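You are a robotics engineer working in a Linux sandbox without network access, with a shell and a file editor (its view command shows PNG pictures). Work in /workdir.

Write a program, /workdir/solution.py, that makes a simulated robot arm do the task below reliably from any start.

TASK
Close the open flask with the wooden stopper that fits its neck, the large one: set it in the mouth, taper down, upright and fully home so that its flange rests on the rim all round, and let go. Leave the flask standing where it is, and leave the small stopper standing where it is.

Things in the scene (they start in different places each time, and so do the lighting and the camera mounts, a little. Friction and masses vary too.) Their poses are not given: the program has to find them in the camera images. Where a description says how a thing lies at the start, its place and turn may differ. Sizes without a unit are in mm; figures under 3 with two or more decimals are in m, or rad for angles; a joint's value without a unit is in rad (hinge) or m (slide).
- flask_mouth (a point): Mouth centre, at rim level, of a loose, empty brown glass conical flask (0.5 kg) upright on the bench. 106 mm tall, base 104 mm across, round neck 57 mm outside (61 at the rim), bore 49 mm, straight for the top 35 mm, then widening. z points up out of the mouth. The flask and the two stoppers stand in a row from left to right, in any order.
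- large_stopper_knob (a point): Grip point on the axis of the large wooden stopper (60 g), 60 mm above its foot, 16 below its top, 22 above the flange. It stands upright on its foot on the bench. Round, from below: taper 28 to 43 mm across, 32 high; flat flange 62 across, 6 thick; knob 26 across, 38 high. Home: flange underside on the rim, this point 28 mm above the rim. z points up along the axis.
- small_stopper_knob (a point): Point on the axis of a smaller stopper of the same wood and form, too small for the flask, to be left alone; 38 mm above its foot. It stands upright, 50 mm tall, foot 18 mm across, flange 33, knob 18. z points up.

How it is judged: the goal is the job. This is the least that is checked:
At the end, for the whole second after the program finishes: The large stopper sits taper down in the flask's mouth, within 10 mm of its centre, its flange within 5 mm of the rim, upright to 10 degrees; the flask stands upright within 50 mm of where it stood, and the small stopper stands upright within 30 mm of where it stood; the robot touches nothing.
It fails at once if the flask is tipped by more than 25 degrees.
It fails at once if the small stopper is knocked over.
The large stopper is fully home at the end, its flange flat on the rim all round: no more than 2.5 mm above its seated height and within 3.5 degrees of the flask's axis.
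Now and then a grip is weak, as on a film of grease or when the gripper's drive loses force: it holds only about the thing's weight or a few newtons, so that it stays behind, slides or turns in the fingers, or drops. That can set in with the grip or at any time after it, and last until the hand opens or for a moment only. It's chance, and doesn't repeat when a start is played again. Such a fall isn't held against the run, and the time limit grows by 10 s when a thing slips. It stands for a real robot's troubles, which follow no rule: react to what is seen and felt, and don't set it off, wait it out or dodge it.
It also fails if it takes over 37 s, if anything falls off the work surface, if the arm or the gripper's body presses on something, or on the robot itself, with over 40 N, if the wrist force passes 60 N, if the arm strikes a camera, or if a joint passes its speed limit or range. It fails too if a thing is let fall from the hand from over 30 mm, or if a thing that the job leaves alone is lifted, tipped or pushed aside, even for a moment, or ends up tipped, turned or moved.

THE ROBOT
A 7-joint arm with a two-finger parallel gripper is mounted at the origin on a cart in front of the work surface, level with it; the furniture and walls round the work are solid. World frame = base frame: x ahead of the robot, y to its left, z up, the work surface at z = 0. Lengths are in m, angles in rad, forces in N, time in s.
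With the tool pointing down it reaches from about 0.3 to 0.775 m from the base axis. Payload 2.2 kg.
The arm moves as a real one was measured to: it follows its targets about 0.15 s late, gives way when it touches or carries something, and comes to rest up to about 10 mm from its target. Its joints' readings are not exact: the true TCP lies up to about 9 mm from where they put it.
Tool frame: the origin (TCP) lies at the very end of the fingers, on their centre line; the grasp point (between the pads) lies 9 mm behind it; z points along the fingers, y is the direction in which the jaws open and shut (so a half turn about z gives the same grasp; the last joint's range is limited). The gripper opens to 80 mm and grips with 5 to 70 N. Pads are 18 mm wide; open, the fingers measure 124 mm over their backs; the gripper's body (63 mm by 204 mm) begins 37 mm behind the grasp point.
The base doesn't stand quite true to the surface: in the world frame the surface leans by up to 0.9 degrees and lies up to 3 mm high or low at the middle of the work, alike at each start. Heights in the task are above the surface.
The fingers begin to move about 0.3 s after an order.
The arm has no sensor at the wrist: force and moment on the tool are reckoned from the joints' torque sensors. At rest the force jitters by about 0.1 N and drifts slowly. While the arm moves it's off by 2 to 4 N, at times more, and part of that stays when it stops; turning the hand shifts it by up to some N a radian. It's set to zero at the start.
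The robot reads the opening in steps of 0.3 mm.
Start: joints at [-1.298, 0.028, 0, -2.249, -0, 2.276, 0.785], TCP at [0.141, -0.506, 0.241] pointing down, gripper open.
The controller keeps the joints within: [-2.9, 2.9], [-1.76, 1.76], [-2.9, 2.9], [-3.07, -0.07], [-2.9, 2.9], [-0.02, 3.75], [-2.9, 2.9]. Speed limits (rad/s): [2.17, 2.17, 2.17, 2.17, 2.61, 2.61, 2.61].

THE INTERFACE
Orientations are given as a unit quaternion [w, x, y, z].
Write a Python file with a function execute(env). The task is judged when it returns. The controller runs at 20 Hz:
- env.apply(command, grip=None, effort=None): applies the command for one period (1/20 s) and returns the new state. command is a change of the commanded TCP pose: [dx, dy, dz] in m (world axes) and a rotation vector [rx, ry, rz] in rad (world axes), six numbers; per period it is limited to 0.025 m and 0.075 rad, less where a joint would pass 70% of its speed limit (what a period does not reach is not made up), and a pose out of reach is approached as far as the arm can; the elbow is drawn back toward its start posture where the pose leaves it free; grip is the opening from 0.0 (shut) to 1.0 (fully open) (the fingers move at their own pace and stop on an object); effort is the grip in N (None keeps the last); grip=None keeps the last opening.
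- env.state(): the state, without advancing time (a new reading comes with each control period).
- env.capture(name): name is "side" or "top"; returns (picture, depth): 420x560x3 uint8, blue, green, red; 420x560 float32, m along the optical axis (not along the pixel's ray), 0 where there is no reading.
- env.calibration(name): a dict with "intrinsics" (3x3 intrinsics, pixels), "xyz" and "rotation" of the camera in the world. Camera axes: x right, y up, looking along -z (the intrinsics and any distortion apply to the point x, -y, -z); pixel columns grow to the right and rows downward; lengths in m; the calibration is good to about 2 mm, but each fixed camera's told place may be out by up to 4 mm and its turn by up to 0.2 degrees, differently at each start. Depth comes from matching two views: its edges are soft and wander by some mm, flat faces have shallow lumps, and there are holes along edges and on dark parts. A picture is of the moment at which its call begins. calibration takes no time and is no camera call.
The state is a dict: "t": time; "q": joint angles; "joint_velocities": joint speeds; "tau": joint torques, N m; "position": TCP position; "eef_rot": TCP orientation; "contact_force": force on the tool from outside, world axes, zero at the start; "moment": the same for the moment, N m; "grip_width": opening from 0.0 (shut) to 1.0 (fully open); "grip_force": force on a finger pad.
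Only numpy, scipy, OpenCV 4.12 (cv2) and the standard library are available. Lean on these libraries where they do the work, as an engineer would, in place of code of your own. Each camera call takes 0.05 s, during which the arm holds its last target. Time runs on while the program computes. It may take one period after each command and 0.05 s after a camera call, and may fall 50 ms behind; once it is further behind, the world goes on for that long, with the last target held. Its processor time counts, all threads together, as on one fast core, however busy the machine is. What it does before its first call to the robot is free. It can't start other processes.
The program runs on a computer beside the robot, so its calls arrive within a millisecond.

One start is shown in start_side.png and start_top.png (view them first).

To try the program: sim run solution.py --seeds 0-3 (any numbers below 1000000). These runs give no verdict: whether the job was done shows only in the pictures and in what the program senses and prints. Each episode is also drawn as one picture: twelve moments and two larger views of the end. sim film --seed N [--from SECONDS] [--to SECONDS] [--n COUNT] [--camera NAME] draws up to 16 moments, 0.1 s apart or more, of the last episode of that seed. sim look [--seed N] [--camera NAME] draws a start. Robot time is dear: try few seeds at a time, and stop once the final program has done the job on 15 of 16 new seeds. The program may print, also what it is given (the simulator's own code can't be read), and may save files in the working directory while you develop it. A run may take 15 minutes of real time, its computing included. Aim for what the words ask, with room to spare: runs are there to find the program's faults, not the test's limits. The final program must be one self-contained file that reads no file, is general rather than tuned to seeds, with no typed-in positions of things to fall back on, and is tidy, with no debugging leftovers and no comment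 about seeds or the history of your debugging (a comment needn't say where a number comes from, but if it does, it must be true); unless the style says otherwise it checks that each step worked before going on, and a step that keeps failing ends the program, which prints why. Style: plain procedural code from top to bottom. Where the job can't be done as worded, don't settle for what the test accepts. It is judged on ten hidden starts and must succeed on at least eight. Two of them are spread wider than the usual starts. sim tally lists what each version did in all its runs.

View /workdir/start_side.png

View /workdir/start_top.png

```bash
cd /workdir; ls -la; sim --help; sim run --help; nproc
```

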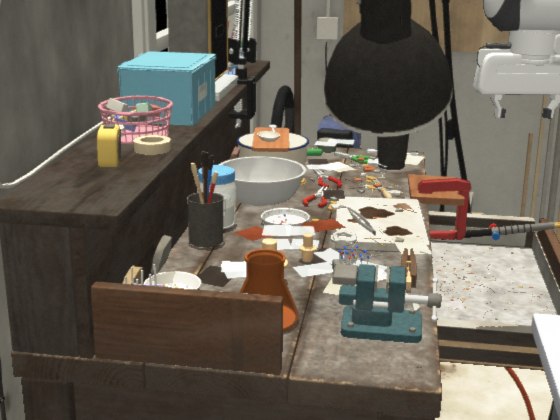

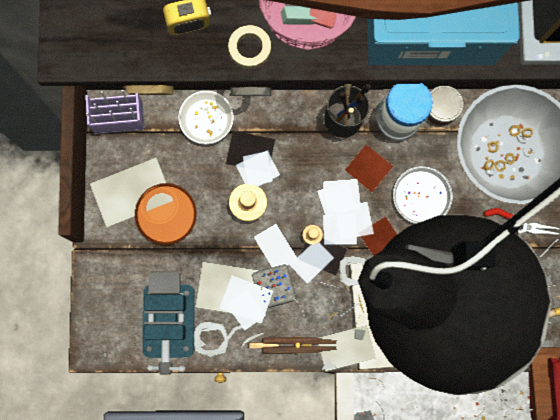

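```text
total 768
drwxr-xr-x  3 agent agent   4096 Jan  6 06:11 .
drwxr-xr-x 23 root  root    4096 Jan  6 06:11 ..
drwxr-xr-x  2 agent agent   4096 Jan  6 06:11 pics
-rw-r--r--  1 agent agent 335280 Jan  1  1970 start_side.png
-rw-r--r--  1 agent agent 436412 Jan  1  1970 start_top.png
usage: sim [-h] {run,look,film,tally} ...

positional arguments:
  {run,look,film,tally}

options:
  -h, --help            show this help message and exit
usage: sim run [-h] [--seeds SEEDS] [--film] program

positional arguments:
  program

options:
  -h, --help     show this help message and exit
  --seeds SEEDS
  --film
4
```

```bash
cd /workdir; mkdir -p data; cat > grab.py <<'E'
import numpy as np, pickle, os, time
def execute(env):
    d={'state':env.state()}
    for c in ('top','side'):
        d[c]=[env.capture(c) for _ in range(3)]
        d[c+'_cal']=env.calibration(c)
    n=len(os.listdir('/workdir/data'))
    k=int(abs(d['top_cal']['xyz'][0])*1e7)
    pickle.dump(d,open(f'/workdir/data/g{k}.pkl','wb'))
    print(k,d['state'],d['top_cal'],d['side_cal'])
E
sim run grab.py --seeds 0-7; ls data pics; sim look --help; sim film --help
```

```text
seed 0: ran (1.6 s)
  peaks (forces smoothed over 0.04 s; joint_speed as a share of its limit): {'wrist_N': 0.06, 'joint_speed': 0.0}
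  printed:
    3519991 {'t': 0.0, 'q': array([-1.29812785e+00,  2.67106666e-02,  1.53791772e-04, -2.25158989e+00,
           -1.52301585e-07,  2.27595962e+00,  7.85452988e-01]), 'joint_velocities': array([-0.00087919, -0.00105365, -0.0005193 , -0.00040172,  0.00024585,
            0.00154944,  0.00037498]), 'tau': array([-4.26457972e-02, -2.92199576e+01, -3.78190378e-03,  2.14928329e+01,
            4.78020885e-01,  2.43913300e+00,  3.63575453e-02]), 'position': array([ 0.14115231, -0.50447637,  0.24040079]), 'eef_rot': array([-7.08969703e-04,  7.96678977e-01, -6.04401553e-01, -9.31319512e-04]), 'contact_force': array([0., 0., 0.]), 'moment': array([-0.0027591 , -0.00178469, -0.00415013]), 'grip_force': 0.0, 'grip_width': 0.9997267080745342} {'intrinsics': array([[856.91803219,   0.        , 256.9743564 ],
           [  0.        , 856.91803219, 214.67733682],
           [  0.        ,   0.        ,   1.        ]]), 'xyz': array([ 0.35199917, -0.181837  ,  1.40940292]), 'rotation': array([ 0.70630685,  0.05613439, -0.05404744, -0.70360389])} {'intrinsics': array([[803.92608336,   0.        , 280.60259752],
           [  0.        , 803.92608336, 207.53985011],
           [  0.        ,   0.        ,   1.        ]]), 'xyz': array([0.37469606, 1.03716049, 0.56827388]), 'rotation': array([-0.04714602, -0.04203265,  0.57220138,  0.81767725])}
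seed 1: ran (1.6 s)
  peaks (forces smoothed over 0.04 s; joint_speed as a share of its limit): {'wrist_N': 0.06, 'joint_speed': 0.0}
  printed:
    3542479 {'t': 0.0, 'q': array([-1.29809382e+00,  2.67418539e-02,  1.06333301e-04, -2.25162376e+00,
            9.46087905e-06,  2.27604963e+00,  7.85385724e-01]), 'joint_velocities': array([-0.00074955, -0.0007244 ,  0.00117218,  0.00036526,  0.00035714,
            0.00087648,  0.00062898]), 'tau': array([-4.17617165e-02, -2.92133792e+01, -6.19426974e-04,  2.15006637e+01,
            4.83880840e-01,  2.44165956e+00,  3.62545453e-02]), 'position': array([ 0.14114728, -0.504481  ,  0.24037766]), 'eef_rot': array([-7.03876509e-04,  7.96693377e-01, -6.04382596e-01, -9.19523852e-04]), 'contact_force': array([0., 0., 0.]), 'moment': array([ 0.00409539, -0.00937005,  0.00277223]), 'grip_force': 0.0, 'grip_width': 0.9997267080745342} {'intrinsics': array([[856.91803219,   0.        , 256.9743564 ],
           [  0.        , 856.91803219, 214.67733682],
           [  0.        ,   0.        ,   1.        ]]), 'xyz': array([ 0.35424794, -0.19326808,  1.40644972]), 'rotation': array([-0.6987795 , -0.04573936,  0.0469849 ,  0.71232545])} {'intrinsics': array([[803.92608336,   0.        , 280.60259752],
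           [  0.        , 803.92608336, 207.53985011],
           [  0.        ,   0.        ,   1.        ]]), 'xyz': array([0.39223051, 1.0422462 , 0.59125551]), 'rotation': array([-0.04289221, -0.03457858,  0.56386111,  0.82402987])}
seed 2: ran (1.6 s)
  peaks (forces smoothed over 0.04 s; joint_speed as a share of its limit): {'wrist_N': 0.06, 'joint_speed': 0.0}
  printed:
    3387757 {'t': 0.0, 'q': array([-1.29804802e+00,  2.67430187e-02,  1.28220303e-04, -2.25159306e+00,
           -2.75634214e-05,  2.27607693e+00,  7.85408403e-01]), 'joint_velocities': array([ 0.00056005, -0.00037067,  0.00074626, -0.00104806,  0.00024769,
            0.00042411,  0.00035493]), 'tau': array([-4.27644741e-02, -2.92194174e+01, -1.04513662e-02,  2.14927611e+01,
            4.79823108e-01,  2.43957946e+00,  2.92419655e-02]), 'position': array([ 0.14118251, -0.5044902 ,  0.24039273]), 'eef_rot': array([-6.75673873e-04,  7.96714265e-01, -6.04355114e-01, -9.05247879e-04]), 'contact_force': array([0., 0., 0.]), 'moment': array([ 0.00103141,  0.00538093, -0.00293065]), 'grip_force': 0.0, 'grip_width': 0.9997267080745342} {'intrinsics': array([[856.91803219,   0.        , 256.9743564 ],
           [  0.        , 856.91803219, 214.67733682],
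           [  0.        ,   0.        ,   1.        ]]), 'xyz': array([ 0.33877578, -0.19996805,  1.43305667]), 'rotation': array([-0.69453783, -0.05656652,  0.04987696,  0.71549264])} {'intrinsics': array([[803.92608336,   0.        , 280.60259752],
           [  0.        , 803.92608336, 207.53985011],
           [  0.        ,   0.        ,   1.        ]]), 'xyz': array([0.39675445, 1.03598762, 0.58595622]), 'rotation': array([-0.04469219, -0.04462246,  0.5660158 ,  0.82197175])}
seed 3: ran (1.6 s)
  peaks (forces smoothed over 0.04 s; joint_speed as a share of its limit): {'wrist_N': 0.06, 'joint_speed': 0.0}
  printed:
    3542571 {'t': 0.0, 'q': array([-1.29808102e+00,  2.67368955e-02,  9.42309033e-05, -2.25159693e+00,
            5.52622385e-05,  2.27603170e+00,  7.85419134e-01]), 'joint_velocities': array([ 9.72720091e-05, -1.95689313e-04,  3.99900000e-05, -8.41638736e-04,
           -1.81835575e-04, -3.35923845e-04,  2.39311166e-04]), 'tau': array([-3.60856832e-02, -2.92166082e+01, -7.01685597e-03,  2.14867534e+01,
            4.79652082e-01,  2.44339773e+00,  3.76274855e-02]), 'position': array([ 0.14115446, -0.5044867 ,  0.24039031]), 'eef_rot': array([-7.13422600e-04,  7.96674514e-01, -6.04407473e-01, -9.03583843e-04]), 'contact_force': array([0., 0., 0.]), 'moment': array([-0.00272566, -0.00378916, -0.00579428]), 'grip_force': 0.0, 'grip_width': 0.9997267080745342} {'intrinsics': array([[856.91803219,   0.        , 256.9743564 ],
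           [  0.        , 856.91803219, 214.67733682],
           [  0.        ,   0.        ,   1.        ]]), 'xyz': array([ 0.35425719, -0.20049557,  1.42838748]), 'rotation': array([-0.70072947, -0.05233523,  0.04553619,  0.71004626])} {'intrinsics': array([[803.92608336,   0.        , 280.60259752],
           [  0.        , 803.92608336, 207.53985011],
           [  0.        ,   0.        ,   1.        ]]), 'xyz': array([0.37435955, 1.03265597, 0.58229463]), 'rotation': array([-0.07000568, -0.03255374,  0.56390323,  0.82222418])}
seed 4: ran (1.6 s)
  peaks (forces smoothed over 0.04 s; joint_speed as a share of its limit): {'wrist_N': 0.06, 'joint_speed': 0.0}
  printed:
    3560269 {'t': 0.0, 'q': array([-1.29808580e+00,  2.67432866e-02,  1.18610687e-04, -2.25156964e+00,
            1.65596135e-05,  2.27602938e+00,  7.85345286e-01]), 'joint_velocities': array([-2.48948594e-04, -1.08018050e-03, -1.92069094e-04, -1.92625181e-04,
            1.58194312e-04,  2.59218959e-05,  2.37012458e-04]), 'tau': array([-4.04037009e-02, -2.92247414e+01, -9.42081688e-03,  2.14939675e+01,
            4.76659486e-01,  2.44823979e+00,  2.76483488e-02]), 'position': array([ 0.14116299, -0.50449468,  0.24039857]), 'eef_rot': array([-6.96365606e-04,  7.96710351e-01, -6.04360251e-01, -9.04864820e-04]), 'contact_force': array([0., 0., 0.]), 'moment': array([ 0.01076239, -0.00773   ,  0.01155758]), 'grip_force': 0.0, 'grip_width': 0.9997267080745342} {'intrinsics': array([[856.91803219,   0.        , 256.9743564 ],
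           [  0.        , 856.91803219, 214.67733682],
           [  0.        ,   0.        ,   1.        ]]), 'xyz': array([ 0.356027  , -0.19475843,  1.40391356]), 'rotation': array([-0.69375569, -0.05512424,  0.05634904,  0.71588348])} {'intrinsics': array([[803.92608336,   0.        , 280.60259752],
           [  0.        , 803.92608336, 207.53985011],
           [  0.        ,   0.        ,   1.        ]]), 'xyz': array([0.38134022, 1.04420266, 0.59177525]), 'rotation': array([-0.06795977, -0.03244955,  0.57017637,  0.8180632 ])}
seed 5: ran (1.6 s)
  peaks (forces smoothed over 0.04 s; joint_speed as a share of its limit): {'wrist_N': 0.06, 'joint_speed': 0.0}
  printed:
    3298279 {'t': 0.0, 'q': array([-1.29807846e+00,  2.67072027e-02,  1.09762038e-04, -2.25164882e+00,
            2.30242369e-05,  2.27598662e+00,  7.85334979e-01]), 'joint_velocities': array([-0.00042747, -0.00147237,  0.00048455, -0.00041554,  0.00020896,
           -0.00091466, -0.00027701]), 'tau': array([-3.76598667e-02, -2.92263392e+01, -3.39160890e-03,  2.14837254e+01,
            4.75472398e-01,  2.43794573e+00,  3.90420910e-02]), 'position': array([ 0.1411526 , -0.50445791,  0.24037945]), 'eef_rot': array([-7.24180618e-04,  7.96711704e-01, -6.04358384e-01, -9.37648128e-04]), 'contact_force': array([0., 0., 0.]), 'moment': array([-0.00090954,  0.00243457,  0.00390263]), 'grip_force': 0.0, 'grip_width': 0.9997267080745342} {'intrinsics': array([[856.91803219,   0.        , 256.9743564 ],
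           [  0.        , 856.91803219, 214.67733682],
           [  0.        ,   0.        ,   1.        ]]), 'xyz': array([ 0.32982796, -0.1943573 ,  1.43334553]), 'rotation': array([-0.69814965, -0.0584197 ,  0.05668532,  0.71130934])} {'intrinsics': array([[803.92608336,   0.        , 280.60259752],
           [  0.        , 803.92608336, 207.53985011],
           [  0.        ,   0.        ,   1.        ]]), 'xyz': array([0.40428138, 1.03232383, 0.57597247]), 'rotation': array([-0.03702756, -0.03782872,  0.56457223,  0.82368449])}
seed 6: ran (1.6 s)
  peaks (forces smoothed over 0.04 s; joint_speed as a share of its limit): {'wrist_N': 0.06, 'joint_speed': 0.0}
  printed:
    3384921 {'t': 0.0, 'q': array([-1.29813091e+00,  2.67016132e-02,  1.08532878e-04, -2.25161153e+00,
           -3.88727858e-05,  2.27607106e+00,  7.85393859e-01]), 'joint_velocities': array([ 6.58324024e-05, -1.14958566e-03, -6.79676879e-05, -1.27047193e-04,
           -1.38799846e-06, -2.82441525e-05,  3.20972774e-04]), 'tau': array([-3.48248982e-02, -2.92137201e+01, -3.50115972e-03,  2.14940130e+01,
            4.72565570e-01,  2.44295146e+00,  3.16616345e-02]), 'position': array([ 0.14112818, -0.50450025,  0.24040592]), 'eef_rot': array([-6.66931290e-04,  7.96689890e-01, -6.04387262e-01, -9.01171030e-04]), 'contact_force': array([0., 0., 0.]), 'moment': array([0.00473485, 0.00172306, 0.00219605]), 'grip_force': 0.0, 'grip_width': 0.9997267080745342} {'intrinsics': array([[856.91803219,   0.        , 256.9743564 ],
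           [  0.        , 856.91803219, 214.67733682],
           [  0.        ,   0.        ,   1.        ]]), 'xyz': array([ 0.33849219, -0.21357732,  1.43271483]), 'rotation': array([ 0.71301684,  0.05532148, -0.04894091, -0.69724552])} {'intrinsics': array([[803.92608336,   0.        , 280.60259752],
           [  0.        , 803.92608336, 207.53985011],
           [  0.        ,   0.        ,   1.        ]]), 'xyz': array([0.37837245, 1.030111  , 0.59088232]), 'rotation': array([-0.05516149, -0.03751581,  0.56006581,  0.82575787])}
seed 7: ran (1.6 s)
  peaks (forces smoothed over 0.04 s; joint_speed as a share of its limit): {'wrist_N': 0.06, 'joint_speed': 0.0}
  printed:
    3560694 {'t': 0.0, 'q': array([-1.29811844e+00,  2.67444472e-02,  1.01282024e-04, -2.25166189e+00,
            1.68339442e-05,  2.27599764e+00,  7.85392070e-01]), 'joint_velocities': array([ 4.75194711e-05, -6.08654072e-04,  9.42509514e-04, -9.09822682e-04,
            1.44868557e-04,  5.50365876e-04, -9.49906298e-05]), 'tau': array([-2.91475727e-02, -2.92239789e+01, -1.44420545e-02,  2.15001006e+01,
            4.76175805e-01,  2.43206055e+00,  3.68410438e-02]), 'position': array([ 0.14112577, -0.50445883,  0.24035525]), 'eef_rot': array([-7.34086198e-04,  7.96681004e-01, -6.04398815e-01, -9.54793688e-04]), 'contact_force': array([0., 0., 0.]), 'moment': array([-0.0057797 ,  0.00387058,  0.01048565]), 'grip_force': 0.0, 'grip_width': 0.9997267080745342} {'intrinsics': array([[856.91803219,   0.        , 256.9743564 ],
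           [  0.        , 856.91803219, 214.67733682],
           [  0.        ,   0.        ,   1.        ]]), 'xyz': array([ 0.35606942, -0.18326678,  1.40270193]), 'rotation': array([-0.7000509 , -0.04088382,  0.05598582,  0.71071995])} {'intrinsics': array([[803.92608336,   0.        , 280.60259752],
           [  0.        , 803.92608336, 207.53985011],
           [  0.        ,   0.        ,   1.        ]]), 'xyz': array([0.3769829 , 1.01706536, 0.56121052]), 'rotation': array([-0.06403057, -0.03271825,  0.57370548,  0.81589927])}
8 run
data:
g3298279.pkl
g3384921.pkl
g3387757.pkl
g3519991.pkl
g3542479.pkl
g3542571.pkl
g3560269.pkl
g3560694.pkl

pics:
usage: sim look [-h] [--seed SEED] [--camera CAMERA]

options:
  -h, --help       show this help message and exit
  --seed SEED
  --camera CAMERA
usage: sim film [-h] [--seed SEED] [--from START] [--to STOP] [--n N]
                [--camera CAMERA]

options:
  -h, --help       show this help message and exit
  --seed SEED
  --from START
  --to STOP
  --n N
  --camera CAMERA
```

```bash
cd /workdir; cat > util.py <<'E'
import numpy as np, pickle, cv2
from scipy.spatial.transform import Rotation as R
keys=[3519991,3542479,3387757,3542571,3560269,3298279,3384921,3560694]
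def load(i): return pickle.load(open(f'data/g{keys[i]}.pkl','rb'))
def rot(q): return R.from_quat(np.roll(q,-1)).as_matrix()
def cloud(d,cal):
    K=cal['intrinsics']; v,u=np.mgrid[:d.shape[0],:d.shape[1]]
    p=np.stack([(u-K[0,2])/K[0,0]*d,-(v-K[1,2])/K[1,1]*d,-d],-1)
    return p@rot(cal['rotation']).T+cal['xyz']
E
cat > v.py <<'E'
from util import *
for c in ('top','side'):
    ims=[load(i)[c][0][0] for i in range(8)]
    cv2.imwrite(f'pics/all_{c}.png',np.vstack([np.hstack(ims[:3]),np.hstack(ims[3:6]),np.hstack(ims[6:]+[ims[0]*0])]))
out=[]
for c in ('top','side'):
    d=load(0); im,dp=d[c][0]; P=cloud(dp,d[c+'_cal'])
    z=cv2.applyColorMap(np.clip((P[...,2]+.02)/(.15)*255,0,255).astype('u1'),cv2.COLORMAP_TURBO); z[dp==0]=0
    out.append(cv2.resize(np.hstack([im,z]),None,fx=1.7,fy=1.7,interpolation=0))
cv2.imwrite('pics/z.png',np.vstack(out))
E
python3 v.py; python3 -c "import matplotlib"
```

View /workdir/pics/all_top.png

View /workdir/pics/all_side.png

View /workdir/pics/z.png

```text
Traceback (most recent call last):
  File "<string>", line 1, in <module>
    import matplotlib
ModuleNotFoundError: No module named 'matplotlib'
```

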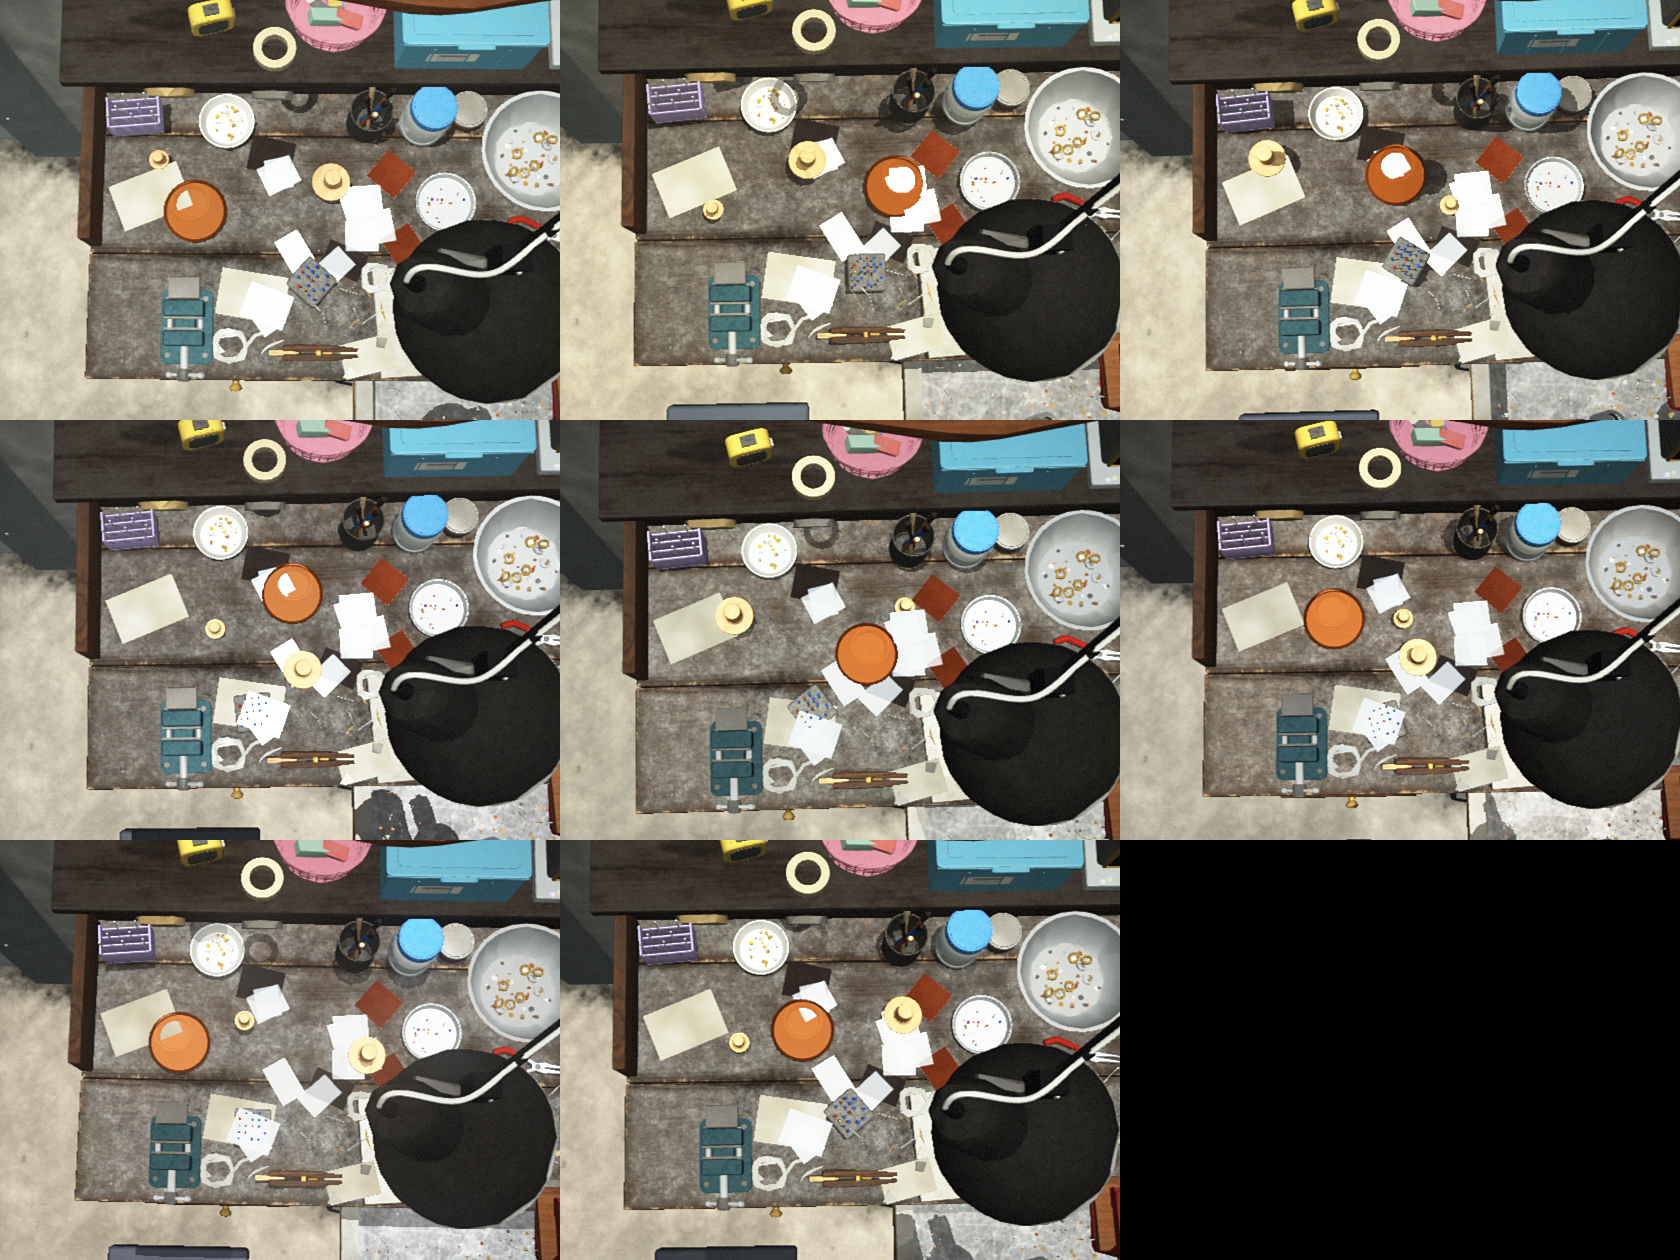

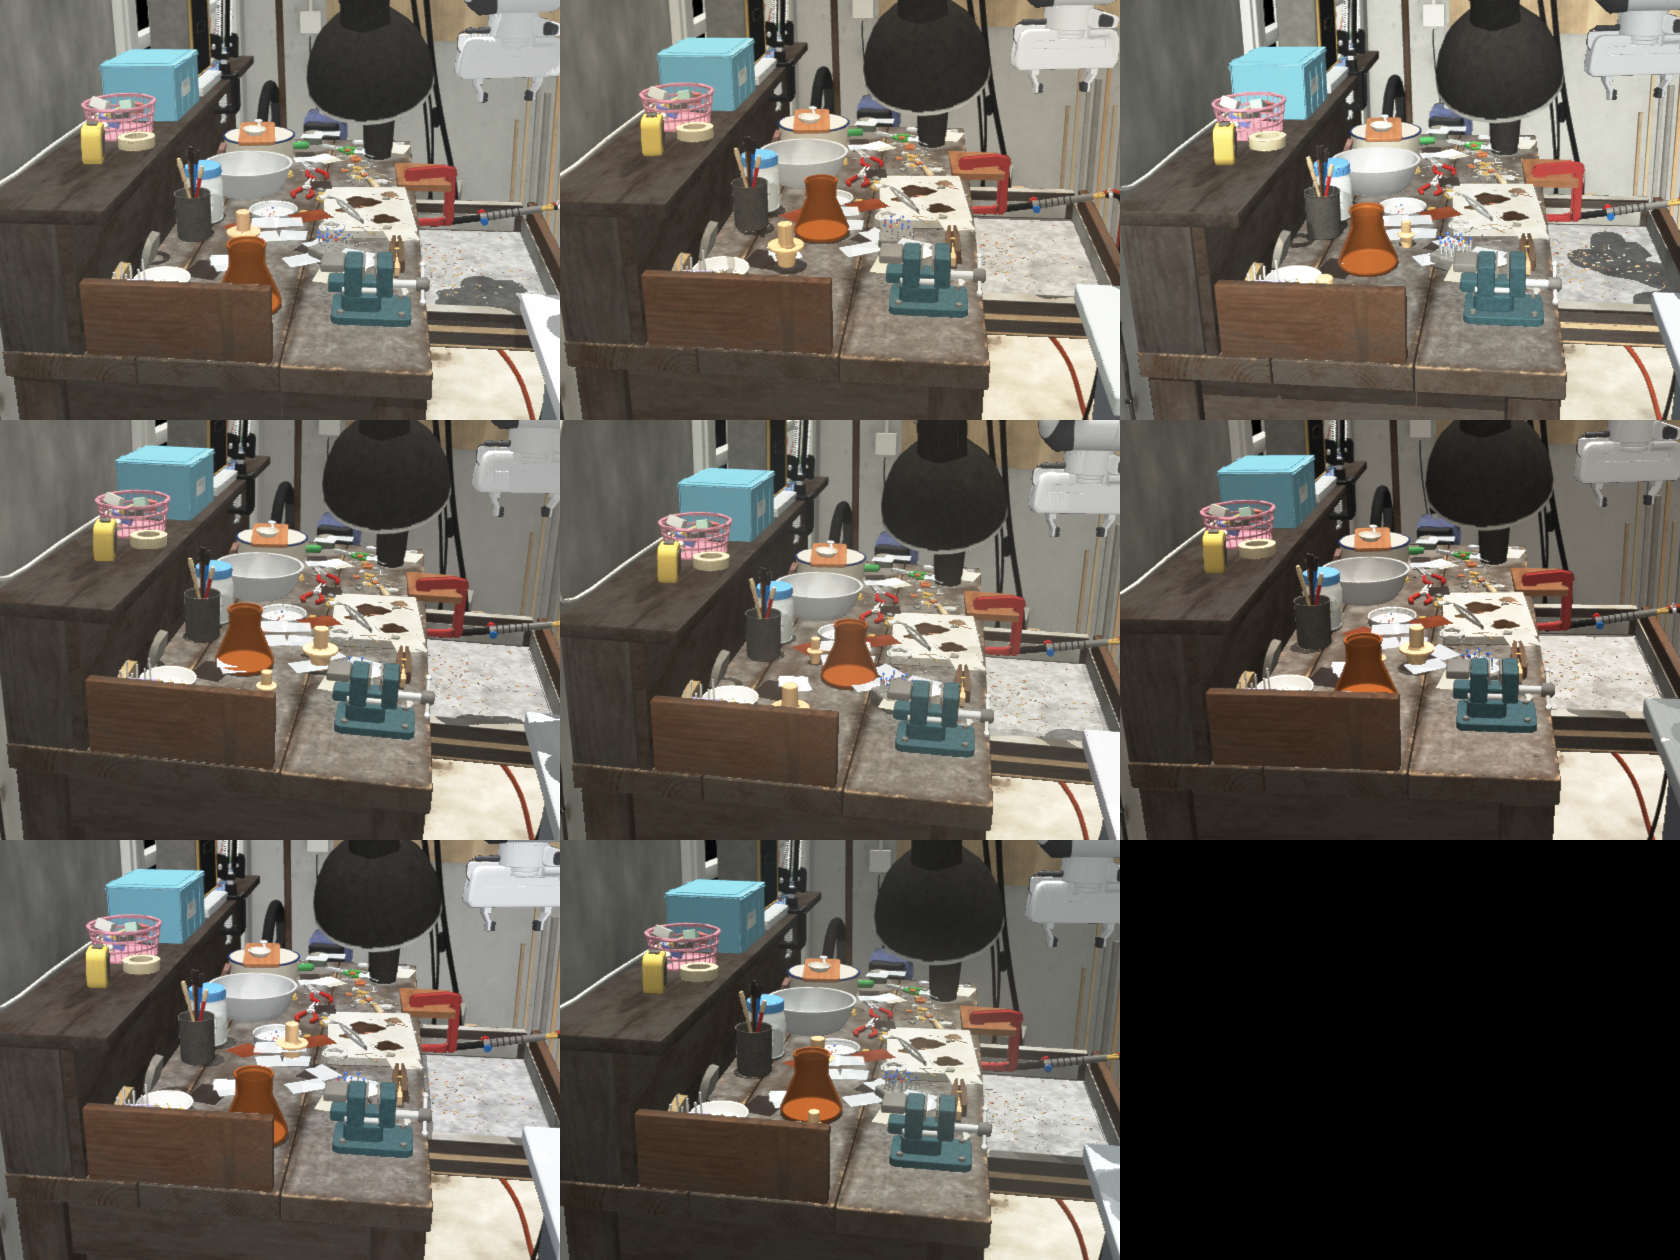

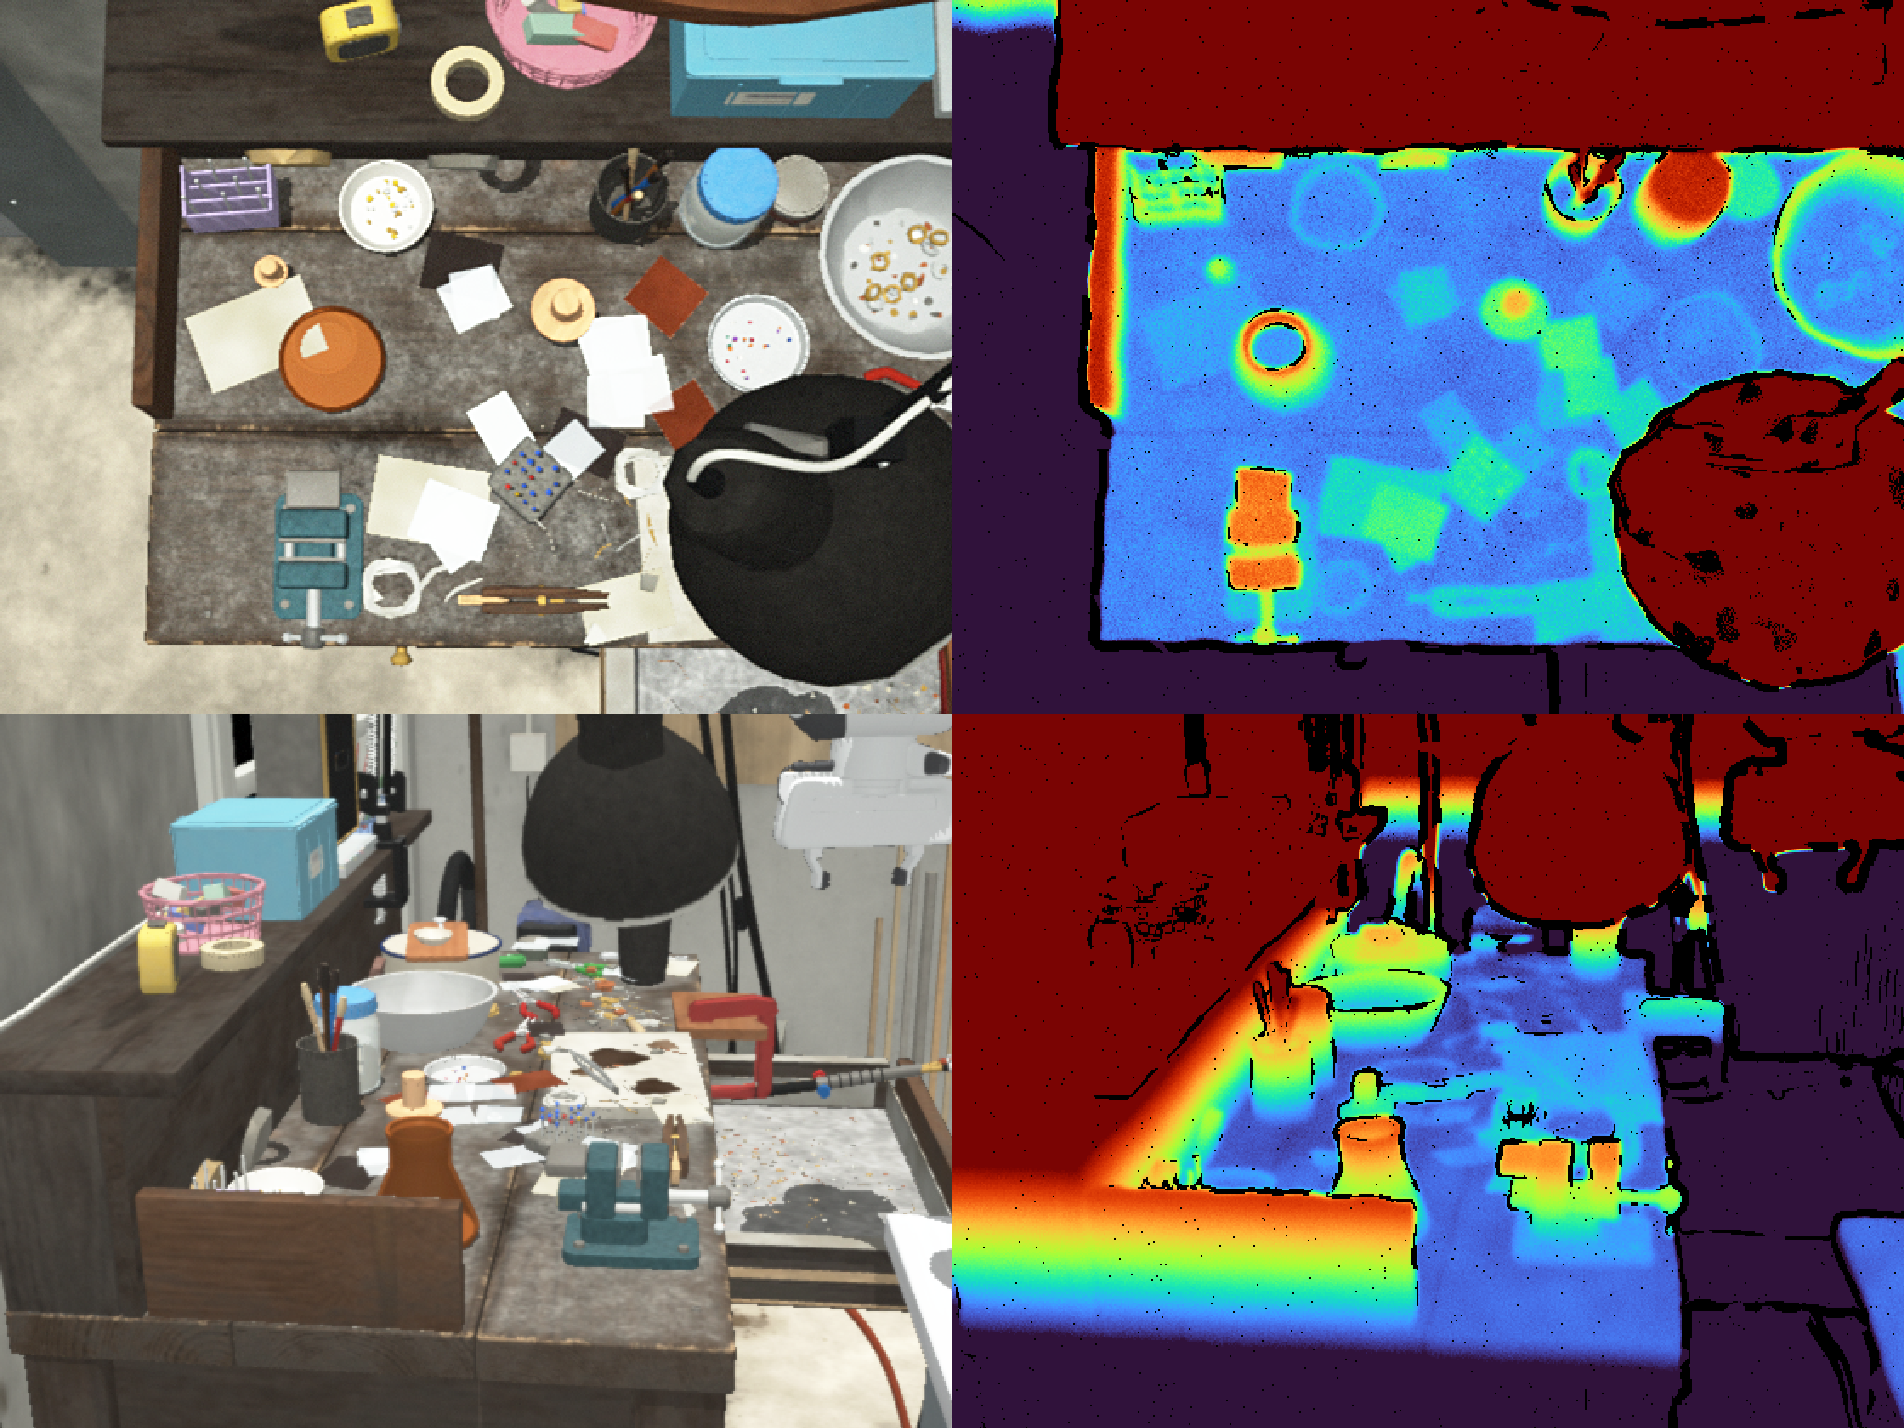

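```bash
cd /workdir; cat > v.py <<'E'
from util import *
d=load(0)
S=1000
H=np.full((1000,1400),-1.0)
for c in ('top','side'):
    im,dp=d[c][0]; P=cloud(dp,d[c+'_cal'])[dp>0]
    r=((0.95-P[:,0])*S).astype(int); cc=((0.5-P[:,1])*S).astype(int)
    ok=(r>=0)&(r<1000)&(cc>=0)&(cc<1400)
    np.maximum.at(H,(r[ok],cc[ok]),P[ok,2])
H=cv2.dilate(H,np.ones((3,3)))
z=cv2.applyColorMap(np.clip((H+.02)/(.6)*255,0,255).astype('u1'),cv2.COLORMAP_TURBO); z[H<-.05]=0
for x in np.arange(0,.95,.1):
    r=int((.95-x)*S); cv2.line(z,(0,r),(1400,r),(150,150,150),1); cv2.putText(z,f'x{x:.1f}',(0,r),0,.5,(255,255,255))
for y in np.arange(-.8,.5,.1):
    r=int((.5-y)*S); cv2.line(z,(r,0),(r,1000),(150,150,150),1); cv2.putText(z,f'y{y:.1f}',(r,990),0,.5,(255,255,255))
cv2.imwrite('pics/map.png',z)
for c in ('top','side'):
  im,dp=d[c][0]; P=cloud(dp,d[c+'_cal'])[dp>0]
  for z0 in np.arange(.15,.7,.05):
    m=(P[:,2]>z0)&(P[:,2]<z0+.05)&(P[:,0]>.24)&(P[:,0]<.6)&(P[:,1]>-.7)&(P[:,1]<.3)
    if m.sum()>5: print(c,round(z0,2),m.sum(),np.percentile(P[m,:2],[.5,99.5],axis=0).round(3).T.tolist())
  print(np.nanstd((d[c][0][1]-d[c][1][1])[(dp>0)&(d[c][1][1]>0)&(dp<1.5)]))
fl=[(195,211),(333,186),(275,175),(292,173),(306,233),(214,199),(179,202),(243,190)]
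st=[(331,182),(247,160),(147,158),(302,249),(174,195),(297,237),(366,215),(343,175)]
rows=[[],[],[],[]]
for i in range(8):
    d=load(i); im,dp=d['top'][0]; P=cloud(dp,d['top_cal'])
    z=cv2.applyColorMap(np.clip((P[...,2]+.02)/(.14)*255,0,255).astype('u1'),cv2.COLORMAP_TURBO); z[dp==0]=0
    for k,(u,v) in enumerate((fl[i],st[i])):
        for j,a in enumerate((im,z)): rows[2*k+j].append(cv2.resize(a[v-40:v+40,u-40:u+40],None,fx=3,fy=3,interpolation=0))
        print(i,P[v,u].round(3),end=' ')
    print()
cv2.imwrite('pics/z.png',np.vstack([np.hstack(r) for r in rows]))
E
python3 v.py
```

View /workdir/pics/map.png

View /workdir/pics/z.png

```text
top 0.15 33 [[0.278, 0.551], [-0.612, -0.368]]
top 0.2 47 [[0.282, 0.531], [-0.596, -0.361]]
top 0.25 247 [[0.285, 0.534], [-0.577, -0.354]]
top 0.3 1873 [[0.29, 0.518], [-0.559, -0.351]]
top 0.35 7093 [[0.304, 0.505], [-0.545, -0.36]]
top 0.4 6510 [[0.343, 0.477], [-0.525, -0.373]]
top 0.45 2132 [[0.377, 0.493], [-0.502, -0.325]]
top 0.5 4591 [[0.383, 0.486], [-0.488, -0.328]]
top 0.55 367 [[0.427, 0.485], [-0.484, -0.331]]
0.005581025
side 0.15 19 [[0.311, 0.362], [-0.671, -0.49]]
side 0.2 1295 [[0.285, 0.503], [-0.57, -0.36]]
side 0.25 3221 [[0.291, 0.516], [-0.48, -0.351]]
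side 0.3 3426 [[0.296, 0.507], [-0.483, -0.35]]
side 0.35 2850 [[0.315, 0.495], [-0.605, -0.357]]
side 0.4 908 [[0.365, 0.451], [-0.511, -0.337]]
0.005675839
0 [ 0.578 -0.075  0.011] 0 [ 0.614 -0.294  0.079] 
1 [ 0.579 -0.321  0.04 ] 1 [ 0.617 -0.183  0.076] 
2 [ 0.62  -0.222  0.02 ] 2 [ 0.642 -0.015  0.082] 
3 [ 0.622 -0.248  0.01 ] 3 [ 0.487 -0.259  0.079] 
4 [ 0.546 -0.281  0.002] 4 [ 0.604 -0.07   0.069] 
5 [ 0.592 -0.121  0.01 ] 5 [ 0.515 -0.256  0.078] 
6 [ 0.568 -0.067  0.014] 6 [ 0.544 -0.374  0.071] 
7 [ 0.589 -0.192  0.009] 7 [ 0.599 -0.349  0.083]
```

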